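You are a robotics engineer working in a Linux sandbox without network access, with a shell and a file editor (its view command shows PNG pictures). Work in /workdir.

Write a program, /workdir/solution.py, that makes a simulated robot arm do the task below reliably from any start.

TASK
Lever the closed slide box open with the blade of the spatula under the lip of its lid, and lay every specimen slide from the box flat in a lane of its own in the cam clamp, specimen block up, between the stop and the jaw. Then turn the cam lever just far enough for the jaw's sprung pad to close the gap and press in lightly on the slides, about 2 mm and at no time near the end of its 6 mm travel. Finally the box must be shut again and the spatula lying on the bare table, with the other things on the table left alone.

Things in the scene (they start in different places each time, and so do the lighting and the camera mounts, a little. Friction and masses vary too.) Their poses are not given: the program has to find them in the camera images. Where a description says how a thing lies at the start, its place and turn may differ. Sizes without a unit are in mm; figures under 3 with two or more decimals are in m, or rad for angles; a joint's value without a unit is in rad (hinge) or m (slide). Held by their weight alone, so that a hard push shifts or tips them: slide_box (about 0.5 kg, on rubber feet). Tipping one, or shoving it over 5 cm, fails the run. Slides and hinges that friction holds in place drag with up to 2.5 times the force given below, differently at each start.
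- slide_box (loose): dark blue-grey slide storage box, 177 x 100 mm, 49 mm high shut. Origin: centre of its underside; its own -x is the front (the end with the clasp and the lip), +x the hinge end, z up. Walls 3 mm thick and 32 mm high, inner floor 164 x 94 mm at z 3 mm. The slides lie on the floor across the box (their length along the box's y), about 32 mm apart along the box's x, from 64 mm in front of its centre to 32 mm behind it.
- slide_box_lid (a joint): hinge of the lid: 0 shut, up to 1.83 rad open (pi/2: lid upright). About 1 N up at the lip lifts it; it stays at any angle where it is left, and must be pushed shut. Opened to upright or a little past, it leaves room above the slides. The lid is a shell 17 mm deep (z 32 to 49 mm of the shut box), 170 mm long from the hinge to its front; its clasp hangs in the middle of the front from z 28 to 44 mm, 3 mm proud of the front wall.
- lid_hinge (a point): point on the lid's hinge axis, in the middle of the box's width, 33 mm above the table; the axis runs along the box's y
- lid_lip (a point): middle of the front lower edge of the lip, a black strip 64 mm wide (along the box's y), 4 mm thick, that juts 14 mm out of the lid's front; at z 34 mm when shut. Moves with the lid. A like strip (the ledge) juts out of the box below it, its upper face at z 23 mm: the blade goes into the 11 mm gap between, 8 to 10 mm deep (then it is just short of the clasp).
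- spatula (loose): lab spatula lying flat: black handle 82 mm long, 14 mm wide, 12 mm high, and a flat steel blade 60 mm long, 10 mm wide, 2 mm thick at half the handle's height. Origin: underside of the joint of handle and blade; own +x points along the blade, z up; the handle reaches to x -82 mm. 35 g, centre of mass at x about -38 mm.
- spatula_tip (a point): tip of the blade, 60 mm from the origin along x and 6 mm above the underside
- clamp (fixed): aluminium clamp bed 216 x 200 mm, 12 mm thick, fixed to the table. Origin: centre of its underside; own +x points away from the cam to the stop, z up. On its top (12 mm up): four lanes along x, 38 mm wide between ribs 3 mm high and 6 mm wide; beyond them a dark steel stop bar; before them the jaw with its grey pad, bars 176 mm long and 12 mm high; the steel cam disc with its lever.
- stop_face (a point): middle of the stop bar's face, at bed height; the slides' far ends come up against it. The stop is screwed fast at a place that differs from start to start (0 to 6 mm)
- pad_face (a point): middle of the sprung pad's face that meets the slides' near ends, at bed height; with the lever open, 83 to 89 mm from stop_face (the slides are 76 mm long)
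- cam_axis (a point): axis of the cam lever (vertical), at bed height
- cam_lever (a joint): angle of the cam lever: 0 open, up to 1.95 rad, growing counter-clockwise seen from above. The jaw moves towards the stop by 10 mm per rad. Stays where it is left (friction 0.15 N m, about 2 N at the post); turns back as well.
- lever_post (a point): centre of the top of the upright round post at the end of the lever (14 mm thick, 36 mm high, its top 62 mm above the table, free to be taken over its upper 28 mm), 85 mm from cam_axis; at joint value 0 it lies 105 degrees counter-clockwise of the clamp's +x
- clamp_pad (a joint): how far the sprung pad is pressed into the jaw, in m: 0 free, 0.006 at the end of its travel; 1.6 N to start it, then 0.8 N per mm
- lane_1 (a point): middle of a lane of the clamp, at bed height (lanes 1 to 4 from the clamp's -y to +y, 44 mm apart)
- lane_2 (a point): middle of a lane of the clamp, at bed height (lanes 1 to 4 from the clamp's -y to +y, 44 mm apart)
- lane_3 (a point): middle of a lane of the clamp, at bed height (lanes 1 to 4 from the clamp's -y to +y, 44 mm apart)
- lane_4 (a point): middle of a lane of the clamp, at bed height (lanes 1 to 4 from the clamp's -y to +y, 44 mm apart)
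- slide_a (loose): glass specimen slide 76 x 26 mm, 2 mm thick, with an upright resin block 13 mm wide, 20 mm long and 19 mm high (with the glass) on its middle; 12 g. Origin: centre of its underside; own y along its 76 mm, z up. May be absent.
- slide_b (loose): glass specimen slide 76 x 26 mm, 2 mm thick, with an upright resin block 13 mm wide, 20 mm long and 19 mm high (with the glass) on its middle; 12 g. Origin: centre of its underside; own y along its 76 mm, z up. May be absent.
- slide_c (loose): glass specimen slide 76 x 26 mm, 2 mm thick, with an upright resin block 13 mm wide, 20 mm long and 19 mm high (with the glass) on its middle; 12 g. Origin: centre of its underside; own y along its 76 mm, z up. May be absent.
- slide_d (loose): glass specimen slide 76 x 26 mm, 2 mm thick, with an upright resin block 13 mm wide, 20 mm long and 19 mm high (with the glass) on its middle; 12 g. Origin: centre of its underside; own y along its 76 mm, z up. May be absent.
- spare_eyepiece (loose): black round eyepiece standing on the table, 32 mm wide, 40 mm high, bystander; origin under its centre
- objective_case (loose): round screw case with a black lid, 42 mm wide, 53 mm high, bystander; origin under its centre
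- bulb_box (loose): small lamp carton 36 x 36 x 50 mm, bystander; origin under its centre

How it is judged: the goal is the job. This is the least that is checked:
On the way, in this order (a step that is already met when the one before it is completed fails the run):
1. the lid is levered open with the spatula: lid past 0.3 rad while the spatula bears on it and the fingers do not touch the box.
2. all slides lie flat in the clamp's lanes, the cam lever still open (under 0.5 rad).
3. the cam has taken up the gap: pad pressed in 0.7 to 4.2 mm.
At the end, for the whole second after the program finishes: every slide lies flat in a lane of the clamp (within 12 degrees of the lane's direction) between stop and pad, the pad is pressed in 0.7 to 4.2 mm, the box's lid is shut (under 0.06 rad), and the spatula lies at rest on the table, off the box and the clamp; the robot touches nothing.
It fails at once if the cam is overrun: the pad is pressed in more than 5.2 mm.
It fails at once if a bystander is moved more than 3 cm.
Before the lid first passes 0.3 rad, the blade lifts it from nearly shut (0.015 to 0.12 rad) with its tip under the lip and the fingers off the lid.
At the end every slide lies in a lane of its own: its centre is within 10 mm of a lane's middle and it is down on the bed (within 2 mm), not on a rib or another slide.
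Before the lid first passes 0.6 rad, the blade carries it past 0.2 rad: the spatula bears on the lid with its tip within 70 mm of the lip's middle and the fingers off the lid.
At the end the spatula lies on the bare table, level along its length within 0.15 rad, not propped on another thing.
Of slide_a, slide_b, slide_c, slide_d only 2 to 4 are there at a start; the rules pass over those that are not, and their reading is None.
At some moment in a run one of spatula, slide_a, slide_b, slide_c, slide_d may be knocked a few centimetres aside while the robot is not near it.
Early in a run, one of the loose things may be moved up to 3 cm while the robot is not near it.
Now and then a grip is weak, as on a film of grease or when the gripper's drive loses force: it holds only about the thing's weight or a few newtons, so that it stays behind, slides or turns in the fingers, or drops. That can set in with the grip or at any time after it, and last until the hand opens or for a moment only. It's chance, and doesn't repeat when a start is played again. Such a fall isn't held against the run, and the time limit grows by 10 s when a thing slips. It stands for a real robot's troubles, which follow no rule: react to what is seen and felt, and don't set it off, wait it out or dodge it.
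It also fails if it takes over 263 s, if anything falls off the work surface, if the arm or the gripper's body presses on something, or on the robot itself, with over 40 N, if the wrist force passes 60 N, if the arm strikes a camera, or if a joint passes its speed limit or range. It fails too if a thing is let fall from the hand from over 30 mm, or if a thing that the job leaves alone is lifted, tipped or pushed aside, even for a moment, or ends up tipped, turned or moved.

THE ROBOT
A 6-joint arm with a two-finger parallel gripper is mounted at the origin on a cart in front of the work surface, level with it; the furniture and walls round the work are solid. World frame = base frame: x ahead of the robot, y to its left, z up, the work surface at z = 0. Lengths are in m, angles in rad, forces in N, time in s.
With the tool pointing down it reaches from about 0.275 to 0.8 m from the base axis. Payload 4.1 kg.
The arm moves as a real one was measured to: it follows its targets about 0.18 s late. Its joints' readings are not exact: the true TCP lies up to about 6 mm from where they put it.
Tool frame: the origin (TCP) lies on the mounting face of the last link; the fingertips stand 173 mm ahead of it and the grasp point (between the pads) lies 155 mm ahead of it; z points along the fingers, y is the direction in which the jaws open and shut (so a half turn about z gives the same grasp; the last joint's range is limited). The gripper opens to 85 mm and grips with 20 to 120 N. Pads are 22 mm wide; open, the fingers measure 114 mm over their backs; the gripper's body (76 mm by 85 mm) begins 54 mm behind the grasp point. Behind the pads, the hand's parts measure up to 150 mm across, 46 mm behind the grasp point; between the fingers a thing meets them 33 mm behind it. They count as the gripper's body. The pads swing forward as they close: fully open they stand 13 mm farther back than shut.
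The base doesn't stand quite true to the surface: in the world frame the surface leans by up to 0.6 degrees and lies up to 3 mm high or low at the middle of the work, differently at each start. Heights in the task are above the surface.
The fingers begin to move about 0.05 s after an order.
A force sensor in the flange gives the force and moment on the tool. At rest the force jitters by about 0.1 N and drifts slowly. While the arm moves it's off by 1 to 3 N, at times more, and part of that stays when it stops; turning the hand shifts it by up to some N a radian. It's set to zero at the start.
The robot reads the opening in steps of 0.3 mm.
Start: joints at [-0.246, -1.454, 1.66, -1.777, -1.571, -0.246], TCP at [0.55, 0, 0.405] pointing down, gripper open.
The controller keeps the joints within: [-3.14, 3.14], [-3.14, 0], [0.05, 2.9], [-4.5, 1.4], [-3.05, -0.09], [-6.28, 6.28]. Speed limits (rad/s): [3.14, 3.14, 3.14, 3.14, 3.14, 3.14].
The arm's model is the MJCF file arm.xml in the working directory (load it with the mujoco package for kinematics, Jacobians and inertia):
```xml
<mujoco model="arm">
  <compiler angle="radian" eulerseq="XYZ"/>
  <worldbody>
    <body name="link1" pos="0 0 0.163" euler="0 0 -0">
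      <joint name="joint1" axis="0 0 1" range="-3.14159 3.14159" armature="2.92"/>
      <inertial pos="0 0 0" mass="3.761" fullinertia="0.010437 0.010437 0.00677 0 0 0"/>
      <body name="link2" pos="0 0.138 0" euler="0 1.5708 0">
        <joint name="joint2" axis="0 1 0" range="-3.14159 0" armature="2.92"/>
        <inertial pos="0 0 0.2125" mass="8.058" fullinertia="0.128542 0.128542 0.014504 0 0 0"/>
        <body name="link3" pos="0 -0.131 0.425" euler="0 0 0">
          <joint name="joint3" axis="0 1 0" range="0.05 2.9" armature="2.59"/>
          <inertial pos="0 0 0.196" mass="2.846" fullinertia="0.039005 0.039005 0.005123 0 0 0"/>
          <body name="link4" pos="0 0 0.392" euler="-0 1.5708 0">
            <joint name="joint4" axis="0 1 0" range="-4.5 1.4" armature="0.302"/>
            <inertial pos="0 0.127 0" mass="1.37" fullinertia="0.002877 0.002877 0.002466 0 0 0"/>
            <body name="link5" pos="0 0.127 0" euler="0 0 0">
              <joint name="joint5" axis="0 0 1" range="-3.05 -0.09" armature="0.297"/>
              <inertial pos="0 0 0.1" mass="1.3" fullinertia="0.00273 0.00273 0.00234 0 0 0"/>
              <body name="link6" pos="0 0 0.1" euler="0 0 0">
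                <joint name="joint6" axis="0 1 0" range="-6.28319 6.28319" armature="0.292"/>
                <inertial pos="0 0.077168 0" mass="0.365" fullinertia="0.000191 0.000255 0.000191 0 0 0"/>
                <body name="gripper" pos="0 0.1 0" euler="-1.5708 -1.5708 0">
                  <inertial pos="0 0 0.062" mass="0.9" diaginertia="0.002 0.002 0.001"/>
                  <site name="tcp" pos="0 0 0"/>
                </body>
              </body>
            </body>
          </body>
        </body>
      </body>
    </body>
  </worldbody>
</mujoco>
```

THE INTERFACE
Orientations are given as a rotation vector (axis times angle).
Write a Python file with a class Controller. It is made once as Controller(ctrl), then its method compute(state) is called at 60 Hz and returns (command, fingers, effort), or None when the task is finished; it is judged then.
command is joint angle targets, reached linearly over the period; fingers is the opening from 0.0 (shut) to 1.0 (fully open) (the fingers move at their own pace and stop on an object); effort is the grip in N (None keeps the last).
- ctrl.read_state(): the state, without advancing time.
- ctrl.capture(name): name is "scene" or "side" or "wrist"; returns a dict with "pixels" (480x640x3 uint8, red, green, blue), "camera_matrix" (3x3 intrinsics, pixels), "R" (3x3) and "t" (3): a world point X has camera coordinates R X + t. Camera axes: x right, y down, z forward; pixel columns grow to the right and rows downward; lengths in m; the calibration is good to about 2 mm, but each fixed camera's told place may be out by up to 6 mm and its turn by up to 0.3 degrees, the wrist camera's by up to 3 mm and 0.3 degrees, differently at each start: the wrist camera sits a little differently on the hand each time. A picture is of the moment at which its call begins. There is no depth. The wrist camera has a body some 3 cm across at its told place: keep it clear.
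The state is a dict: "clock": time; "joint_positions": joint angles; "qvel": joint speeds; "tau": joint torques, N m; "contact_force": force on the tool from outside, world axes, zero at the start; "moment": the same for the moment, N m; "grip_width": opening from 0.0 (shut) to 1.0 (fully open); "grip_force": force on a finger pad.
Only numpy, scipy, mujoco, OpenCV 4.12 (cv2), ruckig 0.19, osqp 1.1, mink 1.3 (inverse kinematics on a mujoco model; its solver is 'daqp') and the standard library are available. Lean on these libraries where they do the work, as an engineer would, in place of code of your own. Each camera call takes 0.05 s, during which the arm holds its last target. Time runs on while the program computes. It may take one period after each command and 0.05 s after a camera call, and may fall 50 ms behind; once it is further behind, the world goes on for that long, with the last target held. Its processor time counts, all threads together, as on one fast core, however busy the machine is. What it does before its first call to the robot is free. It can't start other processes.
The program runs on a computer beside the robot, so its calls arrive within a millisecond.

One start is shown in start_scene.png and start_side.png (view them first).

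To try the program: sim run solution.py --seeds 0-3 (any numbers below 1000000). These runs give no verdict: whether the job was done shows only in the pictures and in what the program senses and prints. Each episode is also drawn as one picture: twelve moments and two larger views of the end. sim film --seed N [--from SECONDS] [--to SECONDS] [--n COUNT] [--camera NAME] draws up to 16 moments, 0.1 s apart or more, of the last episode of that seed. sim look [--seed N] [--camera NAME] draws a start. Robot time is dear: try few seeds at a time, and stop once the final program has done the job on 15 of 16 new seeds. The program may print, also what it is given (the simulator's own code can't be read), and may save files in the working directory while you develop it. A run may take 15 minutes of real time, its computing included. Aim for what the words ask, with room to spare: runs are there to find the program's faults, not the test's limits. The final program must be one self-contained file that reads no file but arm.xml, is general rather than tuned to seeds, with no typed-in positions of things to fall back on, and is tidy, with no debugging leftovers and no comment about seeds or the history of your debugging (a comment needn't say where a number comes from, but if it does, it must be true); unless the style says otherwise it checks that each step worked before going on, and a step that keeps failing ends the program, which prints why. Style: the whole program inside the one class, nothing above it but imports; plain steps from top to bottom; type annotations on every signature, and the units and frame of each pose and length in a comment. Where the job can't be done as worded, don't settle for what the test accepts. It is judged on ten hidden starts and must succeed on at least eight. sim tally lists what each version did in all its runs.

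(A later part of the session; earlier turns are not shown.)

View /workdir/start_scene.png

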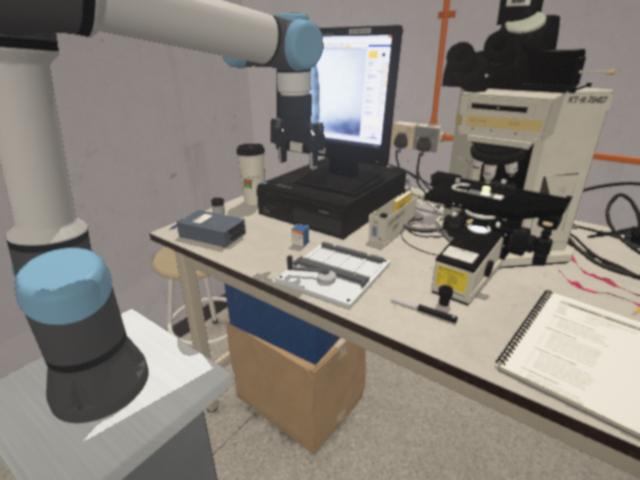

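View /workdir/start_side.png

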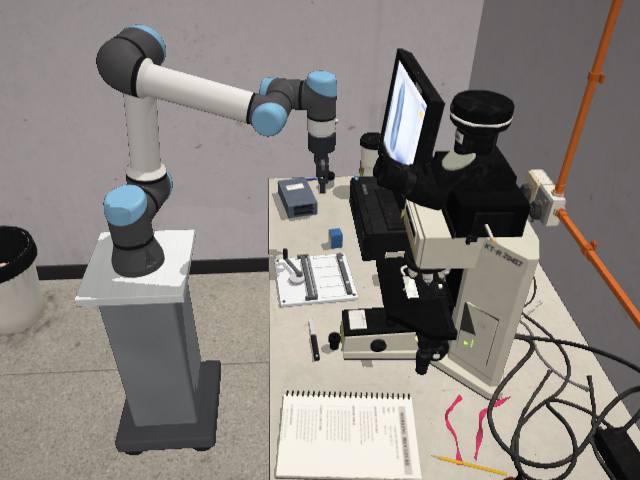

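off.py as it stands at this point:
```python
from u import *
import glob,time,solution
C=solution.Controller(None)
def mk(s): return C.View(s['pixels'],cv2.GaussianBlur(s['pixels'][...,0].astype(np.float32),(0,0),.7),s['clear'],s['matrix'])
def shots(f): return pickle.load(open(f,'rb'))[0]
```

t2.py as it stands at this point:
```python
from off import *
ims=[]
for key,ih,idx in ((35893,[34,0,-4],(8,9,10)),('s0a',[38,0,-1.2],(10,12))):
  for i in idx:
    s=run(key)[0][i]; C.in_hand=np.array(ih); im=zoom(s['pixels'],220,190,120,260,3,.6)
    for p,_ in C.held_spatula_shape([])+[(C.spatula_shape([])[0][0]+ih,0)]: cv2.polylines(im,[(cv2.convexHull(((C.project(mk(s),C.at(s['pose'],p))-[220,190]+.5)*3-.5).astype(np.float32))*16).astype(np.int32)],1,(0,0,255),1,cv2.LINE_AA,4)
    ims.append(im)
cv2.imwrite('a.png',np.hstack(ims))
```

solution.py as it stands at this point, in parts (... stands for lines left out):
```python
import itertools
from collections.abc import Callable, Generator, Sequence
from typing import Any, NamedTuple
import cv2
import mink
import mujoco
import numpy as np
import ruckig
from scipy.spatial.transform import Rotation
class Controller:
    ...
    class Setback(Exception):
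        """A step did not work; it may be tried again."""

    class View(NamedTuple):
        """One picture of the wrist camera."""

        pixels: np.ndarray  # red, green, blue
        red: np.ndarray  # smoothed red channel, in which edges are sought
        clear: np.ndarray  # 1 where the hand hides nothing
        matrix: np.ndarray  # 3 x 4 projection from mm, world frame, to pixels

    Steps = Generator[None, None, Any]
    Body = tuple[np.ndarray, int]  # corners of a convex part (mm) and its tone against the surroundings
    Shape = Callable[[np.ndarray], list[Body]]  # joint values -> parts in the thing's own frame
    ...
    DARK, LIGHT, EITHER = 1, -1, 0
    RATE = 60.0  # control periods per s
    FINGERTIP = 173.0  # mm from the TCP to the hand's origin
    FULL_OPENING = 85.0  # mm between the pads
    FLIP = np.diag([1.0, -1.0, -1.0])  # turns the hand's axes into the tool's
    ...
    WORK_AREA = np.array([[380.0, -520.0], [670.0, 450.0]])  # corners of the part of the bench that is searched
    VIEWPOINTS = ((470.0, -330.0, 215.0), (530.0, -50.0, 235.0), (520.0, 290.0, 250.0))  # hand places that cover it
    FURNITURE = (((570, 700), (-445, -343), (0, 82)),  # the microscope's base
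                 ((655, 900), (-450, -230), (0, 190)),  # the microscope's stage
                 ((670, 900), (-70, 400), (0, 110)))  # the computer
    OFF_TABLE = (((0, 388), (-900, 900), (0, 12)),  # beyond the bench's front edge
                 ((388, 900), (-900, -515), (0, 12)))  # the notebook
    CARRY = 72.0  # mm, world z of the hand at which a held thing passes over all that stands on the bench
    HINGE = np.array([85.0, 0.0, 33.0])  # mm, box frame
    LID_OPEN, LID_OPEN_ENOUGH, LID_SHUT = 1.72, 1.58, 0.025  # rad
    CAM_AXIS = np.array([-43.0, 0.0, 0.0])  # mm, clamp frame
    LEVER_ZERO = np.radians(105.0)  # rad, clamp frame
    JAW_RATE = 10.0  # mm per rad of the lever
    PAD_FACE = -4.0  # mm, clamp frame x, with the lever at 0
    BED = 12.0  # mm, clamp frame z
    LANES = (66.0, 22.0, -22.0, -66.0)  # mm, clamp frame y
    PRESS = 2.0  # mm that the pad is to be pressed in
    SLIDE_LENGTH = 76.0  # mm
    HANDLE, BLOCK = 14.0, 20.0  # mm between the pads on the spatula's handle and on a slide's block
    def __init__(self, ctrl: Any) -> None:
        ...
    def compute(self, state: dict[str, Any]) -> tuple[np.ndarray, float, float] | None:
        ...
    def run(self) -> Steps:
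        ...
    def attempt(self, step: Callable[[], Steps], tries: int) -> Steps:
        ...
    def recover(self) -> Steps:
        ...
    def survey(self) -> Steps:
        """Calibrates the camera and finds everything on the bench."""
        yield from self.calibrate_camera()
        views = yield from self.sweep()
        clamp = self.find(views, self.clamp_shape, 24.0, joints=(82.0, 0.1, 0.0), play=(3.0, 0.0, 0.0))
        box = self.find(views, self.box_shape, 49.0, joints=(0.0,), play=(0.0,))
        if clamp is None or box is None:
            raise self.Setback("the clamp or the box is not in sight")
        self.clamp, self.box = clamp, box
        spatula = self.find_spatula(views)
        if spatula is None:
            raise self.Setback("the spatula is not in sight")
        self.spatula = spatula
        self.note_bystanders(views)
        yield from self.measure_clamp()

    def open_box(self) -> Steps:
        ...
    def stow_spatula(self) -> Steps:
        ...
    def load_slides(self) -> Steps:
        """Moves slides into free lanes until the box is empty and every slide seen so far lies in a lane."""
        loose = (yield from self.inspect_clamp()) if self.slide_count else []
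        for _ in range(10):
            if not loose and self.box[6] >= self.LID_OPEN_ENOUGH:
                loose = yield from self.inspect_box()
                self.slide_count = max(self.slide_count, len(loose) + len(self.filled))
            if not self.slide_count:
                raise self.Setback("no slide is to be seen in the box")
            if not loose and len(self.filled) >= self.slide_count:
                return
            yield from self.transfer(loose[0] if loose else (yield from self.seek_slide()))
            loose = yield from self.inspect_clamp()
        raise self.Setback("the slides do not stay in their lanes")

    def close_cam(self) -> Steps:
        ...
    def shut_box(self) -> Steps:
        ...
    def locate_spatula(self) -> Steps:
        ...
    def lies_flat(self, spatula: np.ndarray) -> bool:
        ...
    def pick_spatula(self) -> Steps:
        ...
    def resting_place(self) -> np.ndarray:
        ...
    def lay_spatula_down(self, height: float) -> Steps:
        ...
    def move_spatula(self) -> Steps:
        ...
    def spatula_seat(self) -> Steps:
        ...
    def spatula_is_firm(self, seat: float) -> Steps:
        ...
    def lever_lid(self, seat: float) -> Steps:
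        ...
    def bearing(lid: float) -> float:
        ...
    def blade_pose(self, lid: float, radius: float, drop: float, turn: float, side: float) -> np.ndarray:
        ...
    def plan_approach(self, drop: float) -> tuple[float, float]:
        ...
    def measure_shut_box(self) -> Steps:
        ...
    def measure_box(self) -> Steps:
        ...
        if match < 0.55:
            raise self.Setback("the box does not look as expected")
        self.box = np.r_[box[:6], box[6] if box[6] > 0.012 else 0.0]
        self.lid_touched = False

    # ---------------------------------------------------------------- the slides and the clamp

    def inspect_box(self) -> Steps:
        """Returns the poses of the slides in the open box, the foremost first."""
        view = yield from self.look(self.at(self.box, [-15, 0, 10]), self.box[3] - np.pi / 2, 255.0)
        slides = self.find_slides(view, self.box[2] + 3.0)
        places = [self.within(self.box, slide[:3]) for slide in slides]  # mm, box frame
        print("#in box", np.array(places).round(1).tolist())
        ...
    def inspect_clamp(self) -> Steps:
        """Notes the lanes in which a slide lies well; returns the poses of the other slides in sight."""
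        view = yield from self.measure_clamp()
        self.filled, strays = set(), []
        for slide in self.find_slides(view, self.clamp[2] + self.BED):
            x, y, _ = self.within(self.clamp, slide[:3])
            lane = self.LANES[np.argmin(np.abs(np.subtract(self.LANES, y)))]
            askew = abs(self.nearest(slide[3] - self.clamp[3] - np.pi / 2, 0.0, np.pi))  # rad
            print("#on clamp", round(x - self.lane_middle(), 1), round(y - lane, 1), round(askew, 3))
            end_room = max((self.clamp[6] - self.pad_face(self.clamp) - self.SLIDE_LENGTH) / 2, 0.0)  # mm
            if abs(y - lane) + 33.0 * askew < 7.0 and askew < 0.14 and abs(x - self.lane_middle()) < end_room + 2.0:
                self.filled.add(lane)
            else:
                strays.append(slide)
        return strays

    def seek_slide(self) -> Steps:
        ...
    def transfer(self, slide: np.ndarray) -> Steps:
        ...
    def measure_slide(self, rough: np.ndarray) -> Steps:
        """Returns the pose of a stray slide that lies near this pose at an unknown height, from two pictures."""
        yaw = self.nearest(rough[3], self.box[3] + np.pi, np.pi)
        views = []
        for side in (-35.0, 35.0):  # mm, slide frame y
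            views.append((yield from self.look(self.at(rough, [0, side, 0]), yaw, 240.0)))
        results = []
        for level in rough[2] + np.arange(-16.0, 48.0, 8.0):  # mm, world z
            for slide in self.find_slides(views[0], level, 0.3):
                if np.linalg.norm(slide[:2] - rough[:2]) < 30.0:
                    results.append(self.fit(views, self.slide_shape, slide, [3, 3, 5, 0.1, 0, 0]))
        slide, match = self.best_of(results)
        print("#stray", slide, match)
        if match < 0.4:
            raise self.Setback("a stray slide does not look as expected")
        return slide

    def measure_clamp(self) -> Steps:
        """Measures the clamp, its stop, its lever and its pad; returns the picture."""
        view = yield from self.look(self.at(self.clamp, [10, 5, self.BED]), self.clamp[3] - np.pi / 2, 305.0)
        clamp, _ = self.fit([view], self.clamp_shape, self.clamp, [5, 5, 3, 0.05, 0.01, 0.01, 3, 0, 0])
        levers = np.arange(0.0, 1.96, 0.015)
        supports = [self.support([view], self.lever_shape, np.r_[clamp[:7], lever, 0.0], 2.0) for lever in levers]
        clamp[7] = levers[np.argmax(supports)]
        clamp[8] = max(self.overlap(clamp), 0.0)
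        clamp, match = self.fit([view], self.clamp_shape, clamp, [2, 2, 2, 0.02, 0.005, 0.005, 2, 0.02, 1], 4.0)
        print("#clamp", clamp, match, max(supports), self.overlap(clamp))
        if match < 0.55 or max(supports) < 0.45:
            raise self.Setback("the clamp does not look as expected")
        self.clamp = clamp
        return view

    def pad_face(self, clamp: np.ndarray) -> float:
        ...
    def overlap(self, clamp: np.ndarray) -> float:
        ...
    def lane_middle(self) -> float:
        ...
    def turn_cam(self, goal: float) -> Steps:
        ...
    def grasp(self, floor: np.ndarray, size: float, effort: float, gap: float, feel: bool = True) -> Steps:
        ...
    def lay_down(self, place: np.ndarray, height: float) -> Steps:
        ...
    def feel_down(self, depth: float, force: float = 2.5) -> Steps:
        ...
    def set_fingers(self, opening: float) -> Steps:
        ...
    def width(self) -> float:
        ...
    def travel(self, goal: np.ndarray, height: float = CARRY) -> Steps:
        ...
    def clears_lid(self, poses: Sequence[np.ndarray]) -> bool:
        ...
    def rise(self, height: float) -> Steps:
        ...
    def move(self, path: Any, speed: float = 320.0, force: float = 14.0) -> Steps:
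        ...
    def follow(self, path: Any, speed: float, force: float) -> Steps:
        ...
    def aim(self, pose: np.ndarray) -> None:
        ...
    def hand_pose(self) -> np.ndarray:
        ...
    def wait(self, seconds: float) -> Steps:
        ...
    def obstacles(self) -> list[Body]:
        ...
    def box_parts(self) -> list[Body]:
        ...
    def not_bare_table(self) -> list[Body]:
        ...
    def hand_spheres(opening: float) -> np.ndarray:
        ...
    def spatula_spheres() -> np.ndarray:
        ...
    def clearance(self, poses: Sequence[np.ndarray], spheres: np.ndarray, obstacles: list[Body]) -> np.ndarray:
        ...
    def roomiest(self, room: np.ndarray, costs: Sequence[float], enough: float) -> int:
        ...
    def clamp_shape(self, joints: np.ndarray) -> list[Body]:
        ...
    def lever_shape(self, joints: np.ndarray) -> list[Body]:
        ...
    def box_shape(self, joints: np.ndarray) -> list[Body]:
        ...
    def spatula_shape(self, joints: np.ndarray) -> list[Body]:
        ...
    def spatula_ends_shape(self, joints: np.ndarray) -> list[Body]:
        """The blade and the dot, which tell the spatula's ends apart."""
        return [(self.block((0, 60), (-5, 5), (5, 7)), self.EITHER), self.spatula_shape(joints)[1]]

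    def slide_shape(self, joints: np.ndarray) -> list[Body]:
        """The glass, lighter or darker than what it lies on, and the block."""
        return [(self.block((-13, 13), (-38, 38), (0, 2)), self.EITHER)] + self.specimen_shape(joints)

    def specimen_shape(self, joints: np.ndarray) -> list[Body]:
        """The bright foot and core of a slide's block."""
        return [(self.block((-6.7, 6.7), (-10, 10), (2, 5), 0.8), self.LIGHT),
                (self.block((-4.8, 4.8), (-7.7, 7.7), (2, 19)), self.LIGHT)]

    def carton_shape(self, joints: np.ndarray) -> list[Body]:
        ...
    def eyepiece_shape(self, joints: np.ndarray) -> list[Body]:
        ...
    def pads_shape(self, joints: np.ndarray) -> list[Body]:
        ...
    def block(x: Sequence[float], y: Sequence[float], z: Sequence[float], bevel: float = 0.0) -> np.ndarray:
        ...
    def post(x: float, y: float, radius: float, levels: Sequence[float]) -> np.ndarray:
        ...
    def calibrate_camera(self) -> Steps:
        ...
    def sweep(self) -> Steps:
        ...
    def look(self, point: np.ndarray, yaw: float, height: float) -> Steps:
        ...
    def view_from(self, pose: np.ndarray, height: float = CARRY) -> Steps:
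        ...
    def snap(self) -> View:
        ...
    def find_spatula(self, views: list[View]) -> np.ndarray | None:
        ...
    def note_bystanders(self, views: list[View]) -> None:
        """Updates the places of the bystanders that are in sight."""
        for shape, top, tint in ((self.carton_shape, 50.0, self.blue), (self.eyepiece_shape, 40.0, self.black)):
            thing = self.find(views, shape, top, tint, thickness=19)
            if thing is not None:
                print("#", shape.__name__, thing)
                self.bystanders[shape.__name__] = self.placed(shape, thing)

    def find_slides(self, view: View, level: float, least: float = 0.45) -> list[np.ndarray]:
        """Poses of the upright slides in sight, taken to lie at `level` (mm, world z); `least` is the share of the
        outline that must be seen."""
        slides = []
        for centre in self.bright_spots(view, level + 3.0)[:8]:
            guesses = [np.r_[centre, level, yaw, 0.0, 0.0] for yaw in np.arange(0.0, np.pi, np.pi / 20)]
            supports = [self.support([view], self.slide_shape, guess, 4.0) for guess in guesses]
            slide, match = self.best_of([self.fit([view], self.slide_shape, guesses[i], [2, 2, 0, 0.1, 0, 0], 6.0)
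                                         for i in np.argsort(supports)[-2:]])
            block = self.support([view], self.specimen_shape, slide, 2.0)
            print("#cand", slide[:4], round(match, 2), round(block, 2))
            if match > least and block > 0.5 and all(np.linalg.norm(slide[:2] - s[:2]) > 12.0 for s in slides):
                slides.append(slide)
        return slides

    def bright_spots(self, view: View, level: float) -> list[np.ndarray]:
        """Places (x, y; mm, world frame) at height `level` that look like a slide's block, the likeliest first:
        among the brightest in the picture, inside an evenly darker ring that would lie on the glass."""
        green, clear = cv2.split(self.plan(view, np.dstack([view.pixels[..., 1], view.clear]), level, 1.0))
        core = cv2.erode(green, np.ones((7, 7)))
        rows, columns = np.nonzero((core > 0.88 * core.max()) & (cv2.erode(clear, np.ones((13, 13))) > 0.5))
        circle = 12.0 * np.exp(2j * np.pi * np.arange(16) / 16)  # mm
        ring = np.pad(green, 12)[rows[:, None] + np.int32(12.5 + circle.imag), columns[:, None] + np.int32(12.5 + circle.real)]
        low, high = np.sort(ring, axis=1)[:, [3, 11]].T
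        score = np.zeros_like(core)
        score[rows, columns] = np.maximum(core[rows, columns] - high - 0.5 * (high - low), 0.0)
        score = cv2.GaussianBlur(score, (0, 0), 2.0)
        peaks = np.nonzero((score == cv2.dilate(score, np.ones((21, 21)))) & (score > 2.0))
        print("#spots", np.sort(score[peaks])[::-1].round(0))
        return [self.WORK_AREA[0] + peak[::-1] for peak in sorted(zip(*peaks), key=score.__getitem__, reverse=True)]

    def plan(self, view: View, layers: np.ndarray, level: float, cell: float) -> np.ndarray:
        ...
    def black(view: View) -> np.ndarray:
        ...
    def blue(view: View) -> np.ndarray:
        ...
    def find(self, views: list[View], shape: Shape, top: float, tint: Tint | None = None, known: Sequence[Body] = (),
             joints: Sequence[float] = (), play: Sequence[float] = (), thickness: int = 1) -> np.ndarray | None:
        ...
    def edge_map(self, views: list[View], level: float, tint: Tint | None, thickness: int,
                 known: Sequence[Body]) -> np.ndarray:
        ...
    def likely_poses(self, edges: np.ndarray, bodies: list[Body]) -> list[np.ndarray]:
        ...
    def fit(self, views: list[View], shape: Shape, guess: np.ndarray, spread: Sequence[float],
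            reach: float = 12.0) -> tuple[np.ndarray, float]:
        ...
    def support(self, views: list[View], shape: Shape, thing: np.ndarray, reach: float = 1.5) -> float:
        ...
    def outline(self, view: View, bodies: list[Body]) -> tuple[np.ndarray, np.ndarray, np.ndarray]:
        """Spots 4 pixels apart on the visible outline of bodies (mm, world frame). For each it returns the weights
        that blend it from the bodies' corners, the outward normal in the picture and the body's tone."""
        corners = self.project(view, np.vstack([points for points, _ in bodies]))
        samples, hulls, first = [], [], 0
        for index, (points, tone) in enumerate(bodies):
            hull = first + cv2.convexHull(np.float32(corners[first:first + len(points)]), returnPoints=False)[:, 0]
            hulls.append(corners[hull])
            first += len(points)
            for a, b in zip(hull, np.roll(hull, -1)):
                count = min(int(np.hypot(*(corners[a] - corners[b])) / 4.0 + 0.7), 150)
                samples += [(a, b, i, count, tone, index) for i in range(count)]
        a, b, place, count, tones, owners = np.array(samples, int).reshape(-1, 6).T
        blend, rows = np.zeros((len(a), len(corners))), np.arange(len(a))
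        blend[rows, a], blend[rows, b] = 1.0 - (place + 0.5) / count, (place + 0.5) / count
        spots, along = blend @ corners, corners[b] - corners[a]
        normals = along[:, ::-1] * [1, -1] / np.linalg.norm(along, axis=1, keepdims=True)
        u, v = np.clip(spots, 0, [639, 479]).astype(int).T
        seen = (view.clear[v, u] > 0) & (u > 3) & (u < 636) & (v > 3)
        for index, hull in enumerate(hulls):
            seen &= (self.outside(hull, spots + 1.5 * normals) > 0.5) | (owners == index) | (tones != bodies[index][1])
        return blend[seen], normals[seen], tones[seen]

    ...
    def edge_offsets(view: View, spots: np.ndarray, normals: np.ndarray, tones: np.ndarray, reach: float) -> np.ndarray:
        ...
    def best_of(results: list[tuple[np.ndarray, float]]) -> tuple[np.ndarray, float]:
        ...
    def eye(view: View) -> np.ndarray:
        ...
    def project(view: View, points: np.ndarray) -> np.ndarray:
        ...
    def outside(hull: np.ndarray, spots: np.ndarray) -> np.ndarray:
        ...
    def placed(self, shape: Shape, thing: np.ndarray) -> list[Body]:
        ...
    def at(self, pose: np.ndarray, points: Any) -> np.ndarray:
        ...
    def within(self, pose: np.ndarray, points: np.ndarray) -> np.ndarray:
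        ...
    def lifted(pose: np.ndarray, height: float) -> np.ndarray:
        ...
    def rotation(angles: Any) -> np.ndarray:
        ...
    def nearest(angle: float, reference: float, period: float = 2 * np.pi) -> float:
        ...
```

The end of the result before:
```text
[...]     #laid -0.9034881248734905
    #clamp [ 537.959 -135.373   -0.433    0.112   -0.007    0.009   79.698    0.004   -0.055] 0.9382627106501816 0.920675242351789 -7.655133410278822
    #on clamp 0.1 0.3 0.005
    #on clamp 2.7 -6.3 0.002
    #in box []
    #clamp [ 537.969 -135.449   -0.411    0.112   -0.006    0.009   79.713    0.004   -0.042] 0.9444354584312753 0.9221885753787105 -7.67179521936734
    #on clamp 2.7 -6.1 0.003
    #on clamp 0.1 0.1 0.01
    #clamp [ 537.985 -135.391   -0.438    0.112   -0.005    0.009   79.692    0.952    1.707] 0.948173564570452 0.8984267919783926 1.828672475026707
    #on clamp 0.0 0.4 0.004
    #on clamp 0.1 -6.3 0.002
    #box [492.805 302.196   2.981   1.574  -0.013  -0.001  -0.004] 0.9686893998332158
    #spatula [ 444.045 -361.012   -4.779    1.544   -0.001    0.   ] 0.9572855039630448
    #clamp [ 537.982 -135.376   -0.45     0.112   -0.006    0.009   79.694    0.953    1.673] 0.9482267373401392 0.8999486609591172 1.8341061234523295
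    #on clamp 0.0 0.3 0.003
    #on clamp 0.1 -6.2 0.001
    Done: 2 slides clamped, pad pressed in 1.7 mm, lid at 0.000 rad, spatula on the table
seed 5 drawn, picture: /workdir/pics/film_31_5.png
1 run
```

```bash
cd /workdir; grep -E "#cand|#spots|#clamp" out_2.txt | sed -n 1,40p; cat > t2.py <<'E'
from off import *
S,log=run(36328); print([(i,s['who']) for i,s in enumerate(S)][12:30])
a=[s for s in S if s['who']=='measure_clamp']; b=[s for s in S if s['who']=='inspect_box']
S4,_=run(35971); c=[s for s in S4 if s['who']=='measure_clamp']; d=[s for s in S4 if s['who']=='inspect_box']
cv2.imwrite('a.png',grid([zoom(s['pixels'],170,20,320,290,2,g) for s,g in ((a[1],2.5),(a[2],2.5),(b[0],1.3),(c[-1],2.5),(d[0],1.3))],3))
E
python3 t2.py
```

View /workdir/a.png

```text
    #clamp [530.839 -99.743   0.539   0.052  -0.005   0.008  84.166   0.02   -0.03 ] 0.9590096366385916 0.8660385070359119 -11.965765804140474
    #spots [38. 32. 21. 17. 16. 13.  8.  5.]
    #cand [502.273 339.685   5.391   1.53 ] 0.94 0.82
    #cand [500.592 305.342   5.391   1.483] 0.92 0.85
    #cand [498.914 272.742   5.391   1.471] 0.94 0.87
    #cand [523.621 235.004   5.391   1.481] 0.48 0.53
    #cand [496.288 242.067   5.391   1.489] 0.93 0.83
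    #cand [525.728 267.107   5.391   1.11 ] 0.38 0.4
    #cand [446.004 209.585   5.391   2.838] 0.2 0.25
    #cand [529.899 295.829   5.391   2.859] 0.36 0.36
    #spots [44. 30. 14.  7.]
    #cand [494.255 242.656 -10.609   1.515] 0.49 0.42
    #cand [490.538 276.46  -10.609   1.448] 0.39 0.37
    #cand [524.816 271.753 -10.609   1.454] 0.33 0.61
    #cand [491.765 312.959 -10.609   1.764] 0.33 0.19
    #spots [44. 31. 14. 14.]
    #cand [494.826 242.483  -2.609   1.496] 0.79 0.82
    #cand [492.389 274.699  -2.609   1.466] 0.59 0.44
    #cand [524.638 270.424  -2.609   1.686] 0.4 0.55
    #cand [493.042 310.711  -2.609   1.765] 0.32 0.15
    #spots [47. 32. 18. 11.]
    #cand [496.046 242.242   5.391   1.484] 0.88 0.84
    #cand [493.739 275.128   5.391   1.133] 0.37 0.25
    #cand [494.945 308.108   5.391   1.409] 0.32 0.25
    #cand [525.19  267.671   5.391   2.368] 0.32 0.3
    #spots [46. 35. 26. 11.]
    #cand [497.804 242.196  13.391   1.47 ] 0.71 0.62
    #cand [497.242 271.887  13.391   1.453] 0.62 0.45
    #cand [502.992 303.021  13.391   1.498] 0.69 0.69
    #cand [526.083 267.762  13.391   1.426] 0.4 0.36
    #spots [46. 36. 35.  9.]
    #cand [497.981 242.678  21.391   1.515] 0.61 0.17
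    #cand [503.507 300.456  21.391   1.534] 0.43 0.55
    #cand [499.933 270.658  21.391   1.434] 0.59 0.36
    #cand [527.962 266.574  21.391   1.464] 0.44 0.44
    #spots [43. 40. 34.  6.]
    #cand [501.631 241.891  29.391   1.519] 0.64 0.39
    #cand [505.037 298.19   29.391   1.545] 0.46 0.46
    #cand [504.018 268.973  29.391   1.415] 0.53 0.42
    #cand [526.357 265.299  29.391   3.028] 0.32 0.17
[(12, 'spatula_seat'), (13, 'spatula_seat'), (14, 'measure_box'), (15, 'inspect_box'), (16, 'measure_slide'), (17, 'measure_slide'), (18, 'measure_clamp'), (19, 'inspect_box'), (20, 'measure_slide'), (21, 'measure_slide'), (22, 'measure_clamp'), (23, 'inspect_box'), (24, 'measure_clamp'), (25, 'inspect_box'), (26, 'measure_slide'), (27, 'measure_slide'), (28, 'measure_clamp'), (29, 'inspect_box')]
```

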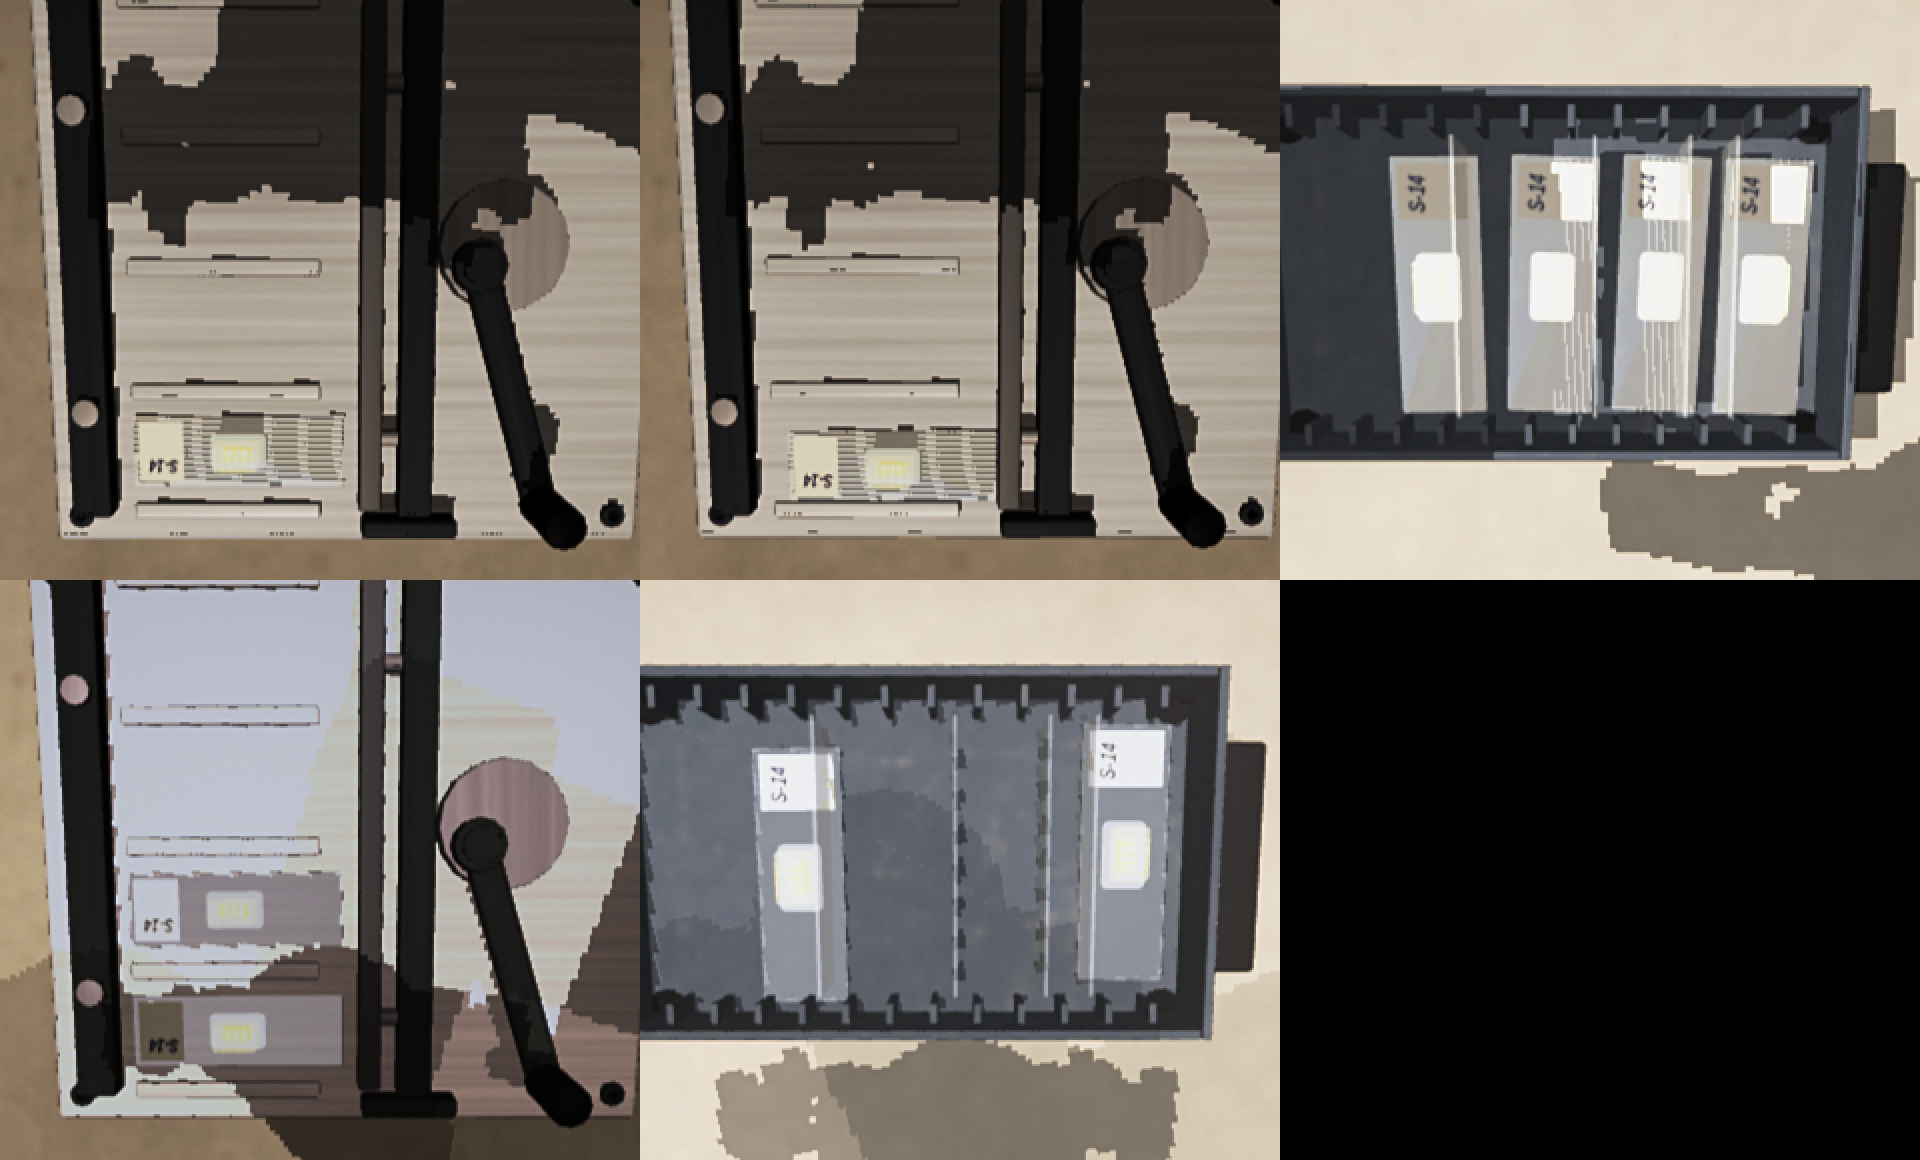

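```bash
cd /workdir; for k in 36328 35971 35432 35532 34942; do cp runs/$k.run runs/A$k.run; done; cat > t2.py <<'E'
from off import *
S,log=run(36328)
a=[s for s in S if s['who']=='measure_clamp']; b=[s for s in S if s['who']=='inspect_box']
S4,_=run(35971); c=[s for s in S4 if s['who']=='measure_clamp']; d=[s for s in S4 if s['who']=='inspect_box']
e=[s for s in run(35432)[0] if s['who']=='measure_clamp']
ims=[]
for s in (a[1],b[0],c[-1],d[0],e[-1]):
    p=s['pixels'].astype(np.float32); ch=cv2.GaussianBlur(2*p[...,1]-p[...,2],(0,0),1.4)
    ims.append(cv2.resize(np.dstack([np.clip((ch[60:310,170:490]-100)*1.3,0,255).astype(np.uint8)]*3),None,fx=2,fy=2))
x=[b for b in d[0]['bodies'] if b[2]>.85][0][1]; cc=dict(R=d[0]['matrix'][:,:3],t=d[0]['matrix'][:,3]/1000,camera_matrix=np.eye(3),pixels=d[0]['pixels']); print(x)
ims.append(ruled(ortho(cc,x[0]/1e3,x[1]/1e3,x[3],x[2]/1e3+.002,.03,.042,.00015),.03,.042,.00015,.005))
cv2.imwrite('a.png',grid(ims,3))
E
python3 t2.py
```

View /workdir/a.png

```text
[519.3579 247.7253   6.6874   1.3798   0.       0.    ]
```

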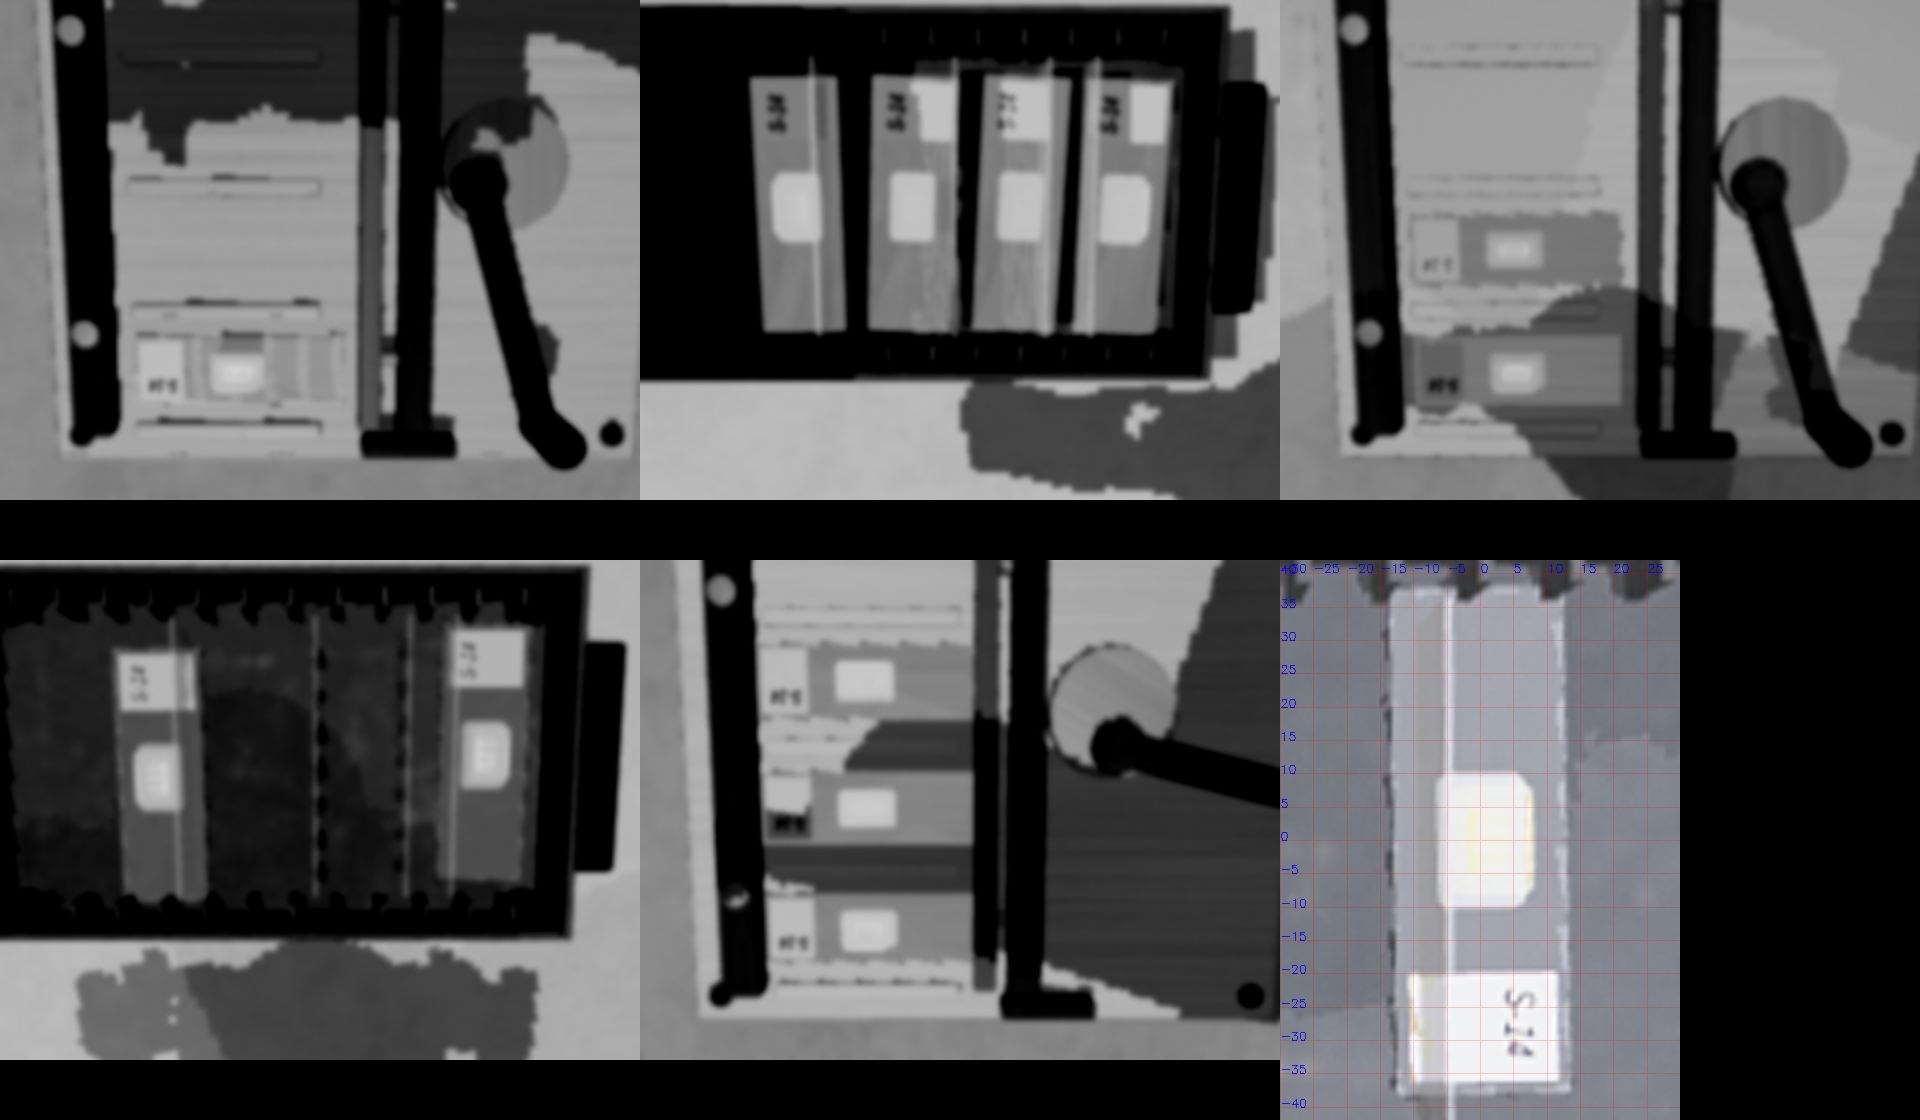

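```bash
cd /workdir; python3 - <<'E'
s=open('solution.py').read()
def rep(a,b,new):
    global s
    i=s.index(a); j=s.index(b,i); s=s[:i]+new+s[j:]
def sub(a,b):
    global s
    assert a in s,a; s=s.replace(a,b)
s=s.replace("view.red","view.shade")
sub("red: np.ndarray  # smoothed red channel, in which edges are sought","shade: np.ndarray  # the smoothed grey picture in which edges are sought")
rep("    def find_slides(","        core = cv2.erode",'''    def find_slides(self, view: View, level: float) -> list[np.ndarray]:
        """Poses of the upright slides in sight, taken to lie at `level` (mm, world z)."""
        view = self.yellowed(view)
        slides = []
        for centre in self.bright_spots(view, level + 3.0)[:8]:
            if any(np.all(np.abs(self.within(other, np.r_[centre, level])[:2]) < [15.0, 38.0]) for other in slides):
                continue
            slide, match = self.best_of([self.fit([view], self.slide_shape, guess, [2, 2, 0, 0.1, 0, 0], 6.0)
                                         for guess in self.slide_turns(view, np.r_[centre, level])])
            block = self.support([view], self.specimen_shape, slide, 2.0)
            print("#cand", slide[:4], round(match, 2), round(block, 2))
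            if match > 0.45 and block > 0.5 and match + block > 1.2:
                slides.append(slide)
        return slides

    def slide_turns(self, view: View, centre: np.ndarray) -> list[np.ndarray]:
        """The likeliest poses of an upright slide whose origin is at `centre` (mm, world frame)."""
        guesses = [np.r_[centre, yaw, 0.0, 0.0] for yaw in np.arange(-np.pi, np.pi, np.pi / 20)]
        return [guesses[i] for i in np.argsort([self.support([view], self.slide_shape, g, 4.0) for g in guesses])[-3:]]

    @staticmethod
    def yellowed(view: View) -> View:
        """The picture shaded so that the slides' yellowish white blocks are brightest in any light, and smoothed
        enough to hide the striped shadows on the glass."""
        shade = 2.0 * np.float32(view.pixels[..., 1]) - view.pixels[..., 2]
        return view._replace(shade=np.maximum(cv2.GaussianBlur(shade, (0, 0), 1.2) - 70.0, 0.0))

    def bright_spots(self, view: View, level: float) -> list[np.ndarray]:
        """Places (x, y; mm, world frame) at height `level` that look like a slide's block, the likeliest first:
        among the brightest in the picture, inside an evenly darker ring that would lie on the glass."""
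        shade, clear = cv2.split(self.plan(view, np.dstack([view.shade, view.clear]), level, 1.0))
''')
sub("core = cv2.erode(green, np.ones((7, 7)))","core = cv2.erode(shade, np.ones((7, 7)))")
sub("core > 0.88 * core.max()","core > 0.75 * core.max()"); sub("np.pad(green, 12)","np.pad(shade, 12)")
rep('''        """The glass, lighter''',"    def specimen_shape",'''        """The glass and its label, lighter or darker than what is round them, the label's print and the block."""
        return [(self.block((-13, 13), (-38, 38), (0, 2)), self.EITHER),
                (self.block((-11, 11), (-36.4, -20), (2,)), self.EITHER),
                (self.block((3.6, 8), (-32.7, -22.3), (2,)), self.DARK)] + self.specimen_shape(joints)

''')
sub("""            seen &= (self.outside(hull, spots + 1.5 * normals) > 0.5) | (owners == index) | (tones != bodies[index][1])
""","""            merges = (tones * bodies[index][1] > 0) & (owners != index)
            seen &= ~merges | (self.outside(hull, spots + 1.5 * normals) > 0.5)
""")
sub("self.find_slides(views[0], level, 0.3)","self.find_slides(views[0], level)")
sub("self.fit(views, self.slide_shape, slide,","self.fit([self.yellowed(v) for v in views], self.slide_shape, slide,")
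open('solution.py','w').write(s)
E
cat > ev.py <<'E'
from off import *
import io,contextlib,re
for f in sorted(glob.glob('runs/'+(sys.argv[1] if len(sys.argv)>1 else 'A')+'*.run')):
    S,_=run(f[5:-4]); print(f); last=None
    for i,s in enumerate(S):
        if s['who']=='measure_box': bz=s['bodies'][-1][1][2]
        if s['who'] in('measure_clamp','inspect_box') and i>5:
            z=[b for b in s['bodies'] if b[0]=='clamp_shape'][-1][1][2]+12 if s['who']=='measure_clamp' else bz+3
            o=io.StringIO(); t=time.time()
            with contextlib.redirect_stdout(o): r=C.find_slides(mk(s),z)
            c=re.findall(r'\] ([\d.]+) ([\d.]+)',o.getvalue()); line=(s['who'],len(r))
            print(i,s['who'][-5:],len(r),o.getvalue().split('\n')[0][7:],' '.join(a+'/'+b for a,b in c),'yaw',[round(float(x[3]%np.pi),3) for x in r],'%.2f'%(time.time()-t))
E
OMP_NUM_THREADS=1 python3 ev.py
```

```text
runs/A34942.run
15 t_box 1 [58. 52. 13.  6.  2.] 0.85/0.81 0.64/0.31 0.41/0.37 0.18/0.31 yaw [1.521] 0.39
16 clamp 1 [17.  8.  5.  2.] 0.83/0.83 0.39/0.39 0.15/0.25 0.33/0.45 yaw [1.67] 0.36
17 t_box 1 [58.  5.] 0.84/0.81 yaw [1.521] 0.11
18 clamp 2 [18. 17.  9.  5.  4.  4.] 0.82/0.84 0.81/0.82 0.41/0.39 0.34/0.42 0.27/0.18 0.18/0.26 yaw [1.674, 1.679] 0.51
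19 t_box 0 [2.] 0.2/0.34 yaw [] 0.11
20 clamp 2 [20. 18.  8.  7.  6.  3.] 0.82/0.83 0.81/0.83 0.16/0.15 0.39/0.43 0.32/0.42 0.29/0.22 yaw [1.676, 1.683] 0.53
21 clamp 2 [21. 20. 19. 18. 17.  5.  3.] 0.3/0.23 0.84/0.84 0.31/0.18 0.81/0.82 0.33/0.53 0.16/0.25 0.37/0.39 yaw [1.68, 1.681] 0.60
25 clamp 2 [22. 19. 18. 18. 15.  9.  2.] 0.29/0.22 0.85/0.82 0.8/0.82 0.26/0.26 0.26/0.18 0.17/0.28 0.38/0.43 yaw [1.676, 1.681] 0.59
runs/A35432.run
15 t_box 3 [64. 24. 16.  7.  3.] 0.17/0.32 0.82/0.81 0.79/0.85 0.75/0.59 yaw [1.313, 1.329, 1.341] 0.40
16 clamp 1 [19.  3.] 0.78/0.85 yaw [1.71] 0.11
17 t_box 2 [68. 23. 16.  3.] 0.18/0.4 0.8/0.81 0.79/0.85 0.26/0.31 yaw [1.313, 1.336] 0.40
18 clamp 2 [35. 20.  3.] 0.87/0.85 0.78/0.85 yaw [1.716, 1.711] 0.16
19 t_box 1 [68. 23.  3.] 0.18/0.33 0.8/0.78 0.26/0.31 yaw [1.313] 0.20
20 clamp 3 [35. 23. 19.  3.] 0.63/0.83 0.79/0.87 0.76/0.85 yaw [1.718, 1.714, 1.71] 0.18
21 t_box 0 [68.  3.] 0.19/0.41 0.26/0.31 yaw [] 0.13
22 clamp 3 [35. 21. 20.  2.] 0.86/0.85 0.8/0.87 0.76/0.85 yaw [1.715, 1.712, 1.711] 0.19
23 clamp 3 [35. 22. 20.  7.  2.] 0.87/0.85 0.81/0.87 0.82/0.85 0.28/0.37 yaw [1.714, 1.712, 1.71] 0.28
29 clamp 3 [34. 20. 19.  7.  3.] 0.87/0.85 0.81/0.88 0.82/0.85 0.29/0.37 yaw [1.714, 1.712, 1.709] 0.25
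runs/A35532.run
15 t_box 2 [30. 19.  2.] 0.8/0.83 0.75/0.8 yaw [1.586, 1.693] 0.13
16 clamp 1 [40. 32. 24.] 0.21/0.27 0.36/0.42 0.89/0.84 yaw [1.649] 0.18
17 t_box 1 [19.] 0.74/0.8 yaw [1.694] 0.07
18 clamp 2 [39. 33. 24. 17.] 0.33/0.4 0.22/0.12 0.88/0.84 0.73/0.84 yaw [1.648, 1.652] 0.24
19 t_box 0 []  yaw [] 0.02
20 clamp 2 [41. 37. 24. 16.] 0.34/0.39 0.2/0.23 0.89/0.84 0.68/0.84 yaw [1.649, 1.66] 0.23
21 clamp 2 [41. 37. 23. 17.] 0.28/0.47 0.2/0.19 0.88/0.84 0.73/0.85 yaw [1.646, 1.658] 0.23
25 clamp 2 [43. 39. 23. 16.] 0.26/0.43 0.21/0.19 0.89/0.84 0.72/0.84 yaw [1.649, 1.659] 0.23
runs/A35971.run
15 t_box 2 [56. 44. 23. 14. 11.  3.] 0.85/0.81 0.84/0.81 0.58/0.54 0.3/0.33 yaw [1.393, 1.381] 0.24
18 clamp 1 [27. 23.] 0.75/0.8 0.3/0.46 yaw [1.707] 0.17
19 t_box 1 [56. 14. 13.  3.] 0.85/0.81 0.56/0.54 0.3/0.37 yaw [1.393] 0.26
20 clamp 2 [27. 23. 13.] 0.76/0.83 0.29/0.46 0.76/0.84 yaw [1.708, 1.712] 0.19
21 t_box 0 [14. 13.] 0.49/0.52 0.29/0.37 yaw [] 0.12
25 clamp 2 [27. 20. 13.] 0.77/0.84 0.29/0.41 0.79/0.84 yaw [1.71, 1.708] 0.18
26 t_box 0 [14. 13.] 0.55/0.54 0.3/0.37 yaw [] 0.13
30 clamp 2 [27. 21. 13.] 0.76/0.84 0.3/0.4 0.79/0.84 yaw [1.709, 1.71] 0.19
31 t_box 0 [14. 13.] 0.52/0.54 0.28/0.37 yaw [] 0.12
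35 clamp 2 [27. 21. 13.] 0.76/0.84 0.3/0.39 0.78/0.84 yaw [1.709, 1.709] 0.18
36 t_box 0 [14. 13.] 0.52/0.54 0.3/0.37 yaw [] 0.12
40 clamp 2 [27. 21. 13.] 0.77/0.84 0.3/0.42 0.78/0.84 yaw [1.709, 1.708] 0.17
41 t_box 0 [14. 13.] 0.56/0.54 0.3/0.37 yaw [] 0.12
45 clamp 2 [27. 21. 13.] 0.77/0.84 0.31/0.44 0.78/0.84 yaw [1.709, 1.709] 0.18
46 t_box 0 [14. 13.] 0.53/0.52 0.29/0.33 yaw [] 0.14
50 clamp 2 [27. 21. 13.] 0.77/0.84 0.3/0.41 0.78/0.84 yaw [1.709, 1.709] 0.19
51 t_box 0 [14. 13.] 0.55/0.54 0.3/0.38 yaw [] 0.13
runs/A36328.run
15 t_box 4 [63. 34. 33. 16. 15. 13. 13.  9.  5.] 0.15/0.33 0.76/0.82 0.75/0.85 0.75/0.81 0.35/0.37 0.78/0.83 0.29/0.28 yaw [1.529, 1.477, 1.471, 1.489] 0.41
18 clamp 1 [15. 11. 11. 10.] 0.34/0.44 0.54/0.77 0.23/0.28 yaw [1.603] 0.17
19 t_box 3 [47. 33. 33. 15. 14.  5.  4.] 0.14/0.26 0.75/0.83 0.75/0.85 0.75/0.81 0.25/0.27 yaw [1.523, 1.479, 1.471] 0.30
22 clamp 1 [13. 11.  9.  9.] 0.32/0.47 0.62/0.6 0.29/0.51 yaw [1.604] 0.19
23 t_box 3 [47. 33. 33. 15. 14.  5.  4.] 0.16/0.34 0.75/0.82 0.74/0.85 0.39/0.29 0.77/0.82 0.26/0.27 yaw [1.53, 1.478, 1.458] 0.38
24 clamp 1 [12. 10.  9.  8.] 0.32/0.45 0.23/0.36 0.36/0.39 0.68/0.65 yaw [1.603] 0.30
25 t_box 3 [47. 33. 33. 15. 14.  5.  4.] 0.15/0.27 0.75/0.82 0.74/0.85 0.39/0.28 0.77/0.84 0.25/0.26 yaw [1.53, 1.478, 1.455] 0.43
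28 clamp 1 [12.  9.  9.  8.] 0.33/0.44 0.22/0.21 0.35/0.38 0.67/0.62 yaw [1.603] 0.23
29 t_box 3 [47. 33. 33. 15. 14.  4.  4.] 0.16/0.31 0.75/0.82 0.74/0.85 0.37/0.31 0.77/0.82 0.25/0.27 yaw [1.53, 1.478, 1.445] 0.44
30 clamp 1 [12.  9.  9.  8.] 0.32/0.44 0.22/0.31 0.37/0.4 0.65/0.64 yaw [1.602] 0.26
31 t_box 3 [47. 33. 33. 15. 14.  4.  4.] 0.14/0.31 0.75/0.82 0.75/0.85 0.39/0.26 0.76/0.84 0.25/0.27 yaw [1.53, 1.478, 1.431] 0.34
32 clamp 1 [13.  9.  9.  8.] 0.34/0.45 0.24/0.36 0.36/0.37 0.67/0.59 yaw [1.603] 0.23
33 t_box 3 [47. 33. 33. 14. 14.  4.  4.] 0.16/0.31 0.75/0.83 0.75/0.85 0.4/0.25 0.76/0.86 0.24/0.25 yaw [1.522, 1.478, 1.428] 0.39
34 clamp 1 [12.  9.  9.  9.] 0.32/0.44 0.25/0.35 0.65/0.61 yaw [1.602] 0.18
35 t_box 3 [47. 33. 33. 13. 13.  4.  4.] 0.14/0.27 0.75/0.82 0.75/0.85 0.76/0.86 0.25/0.26 yaw [1.53, 1.478, 1.425] 0.30
```

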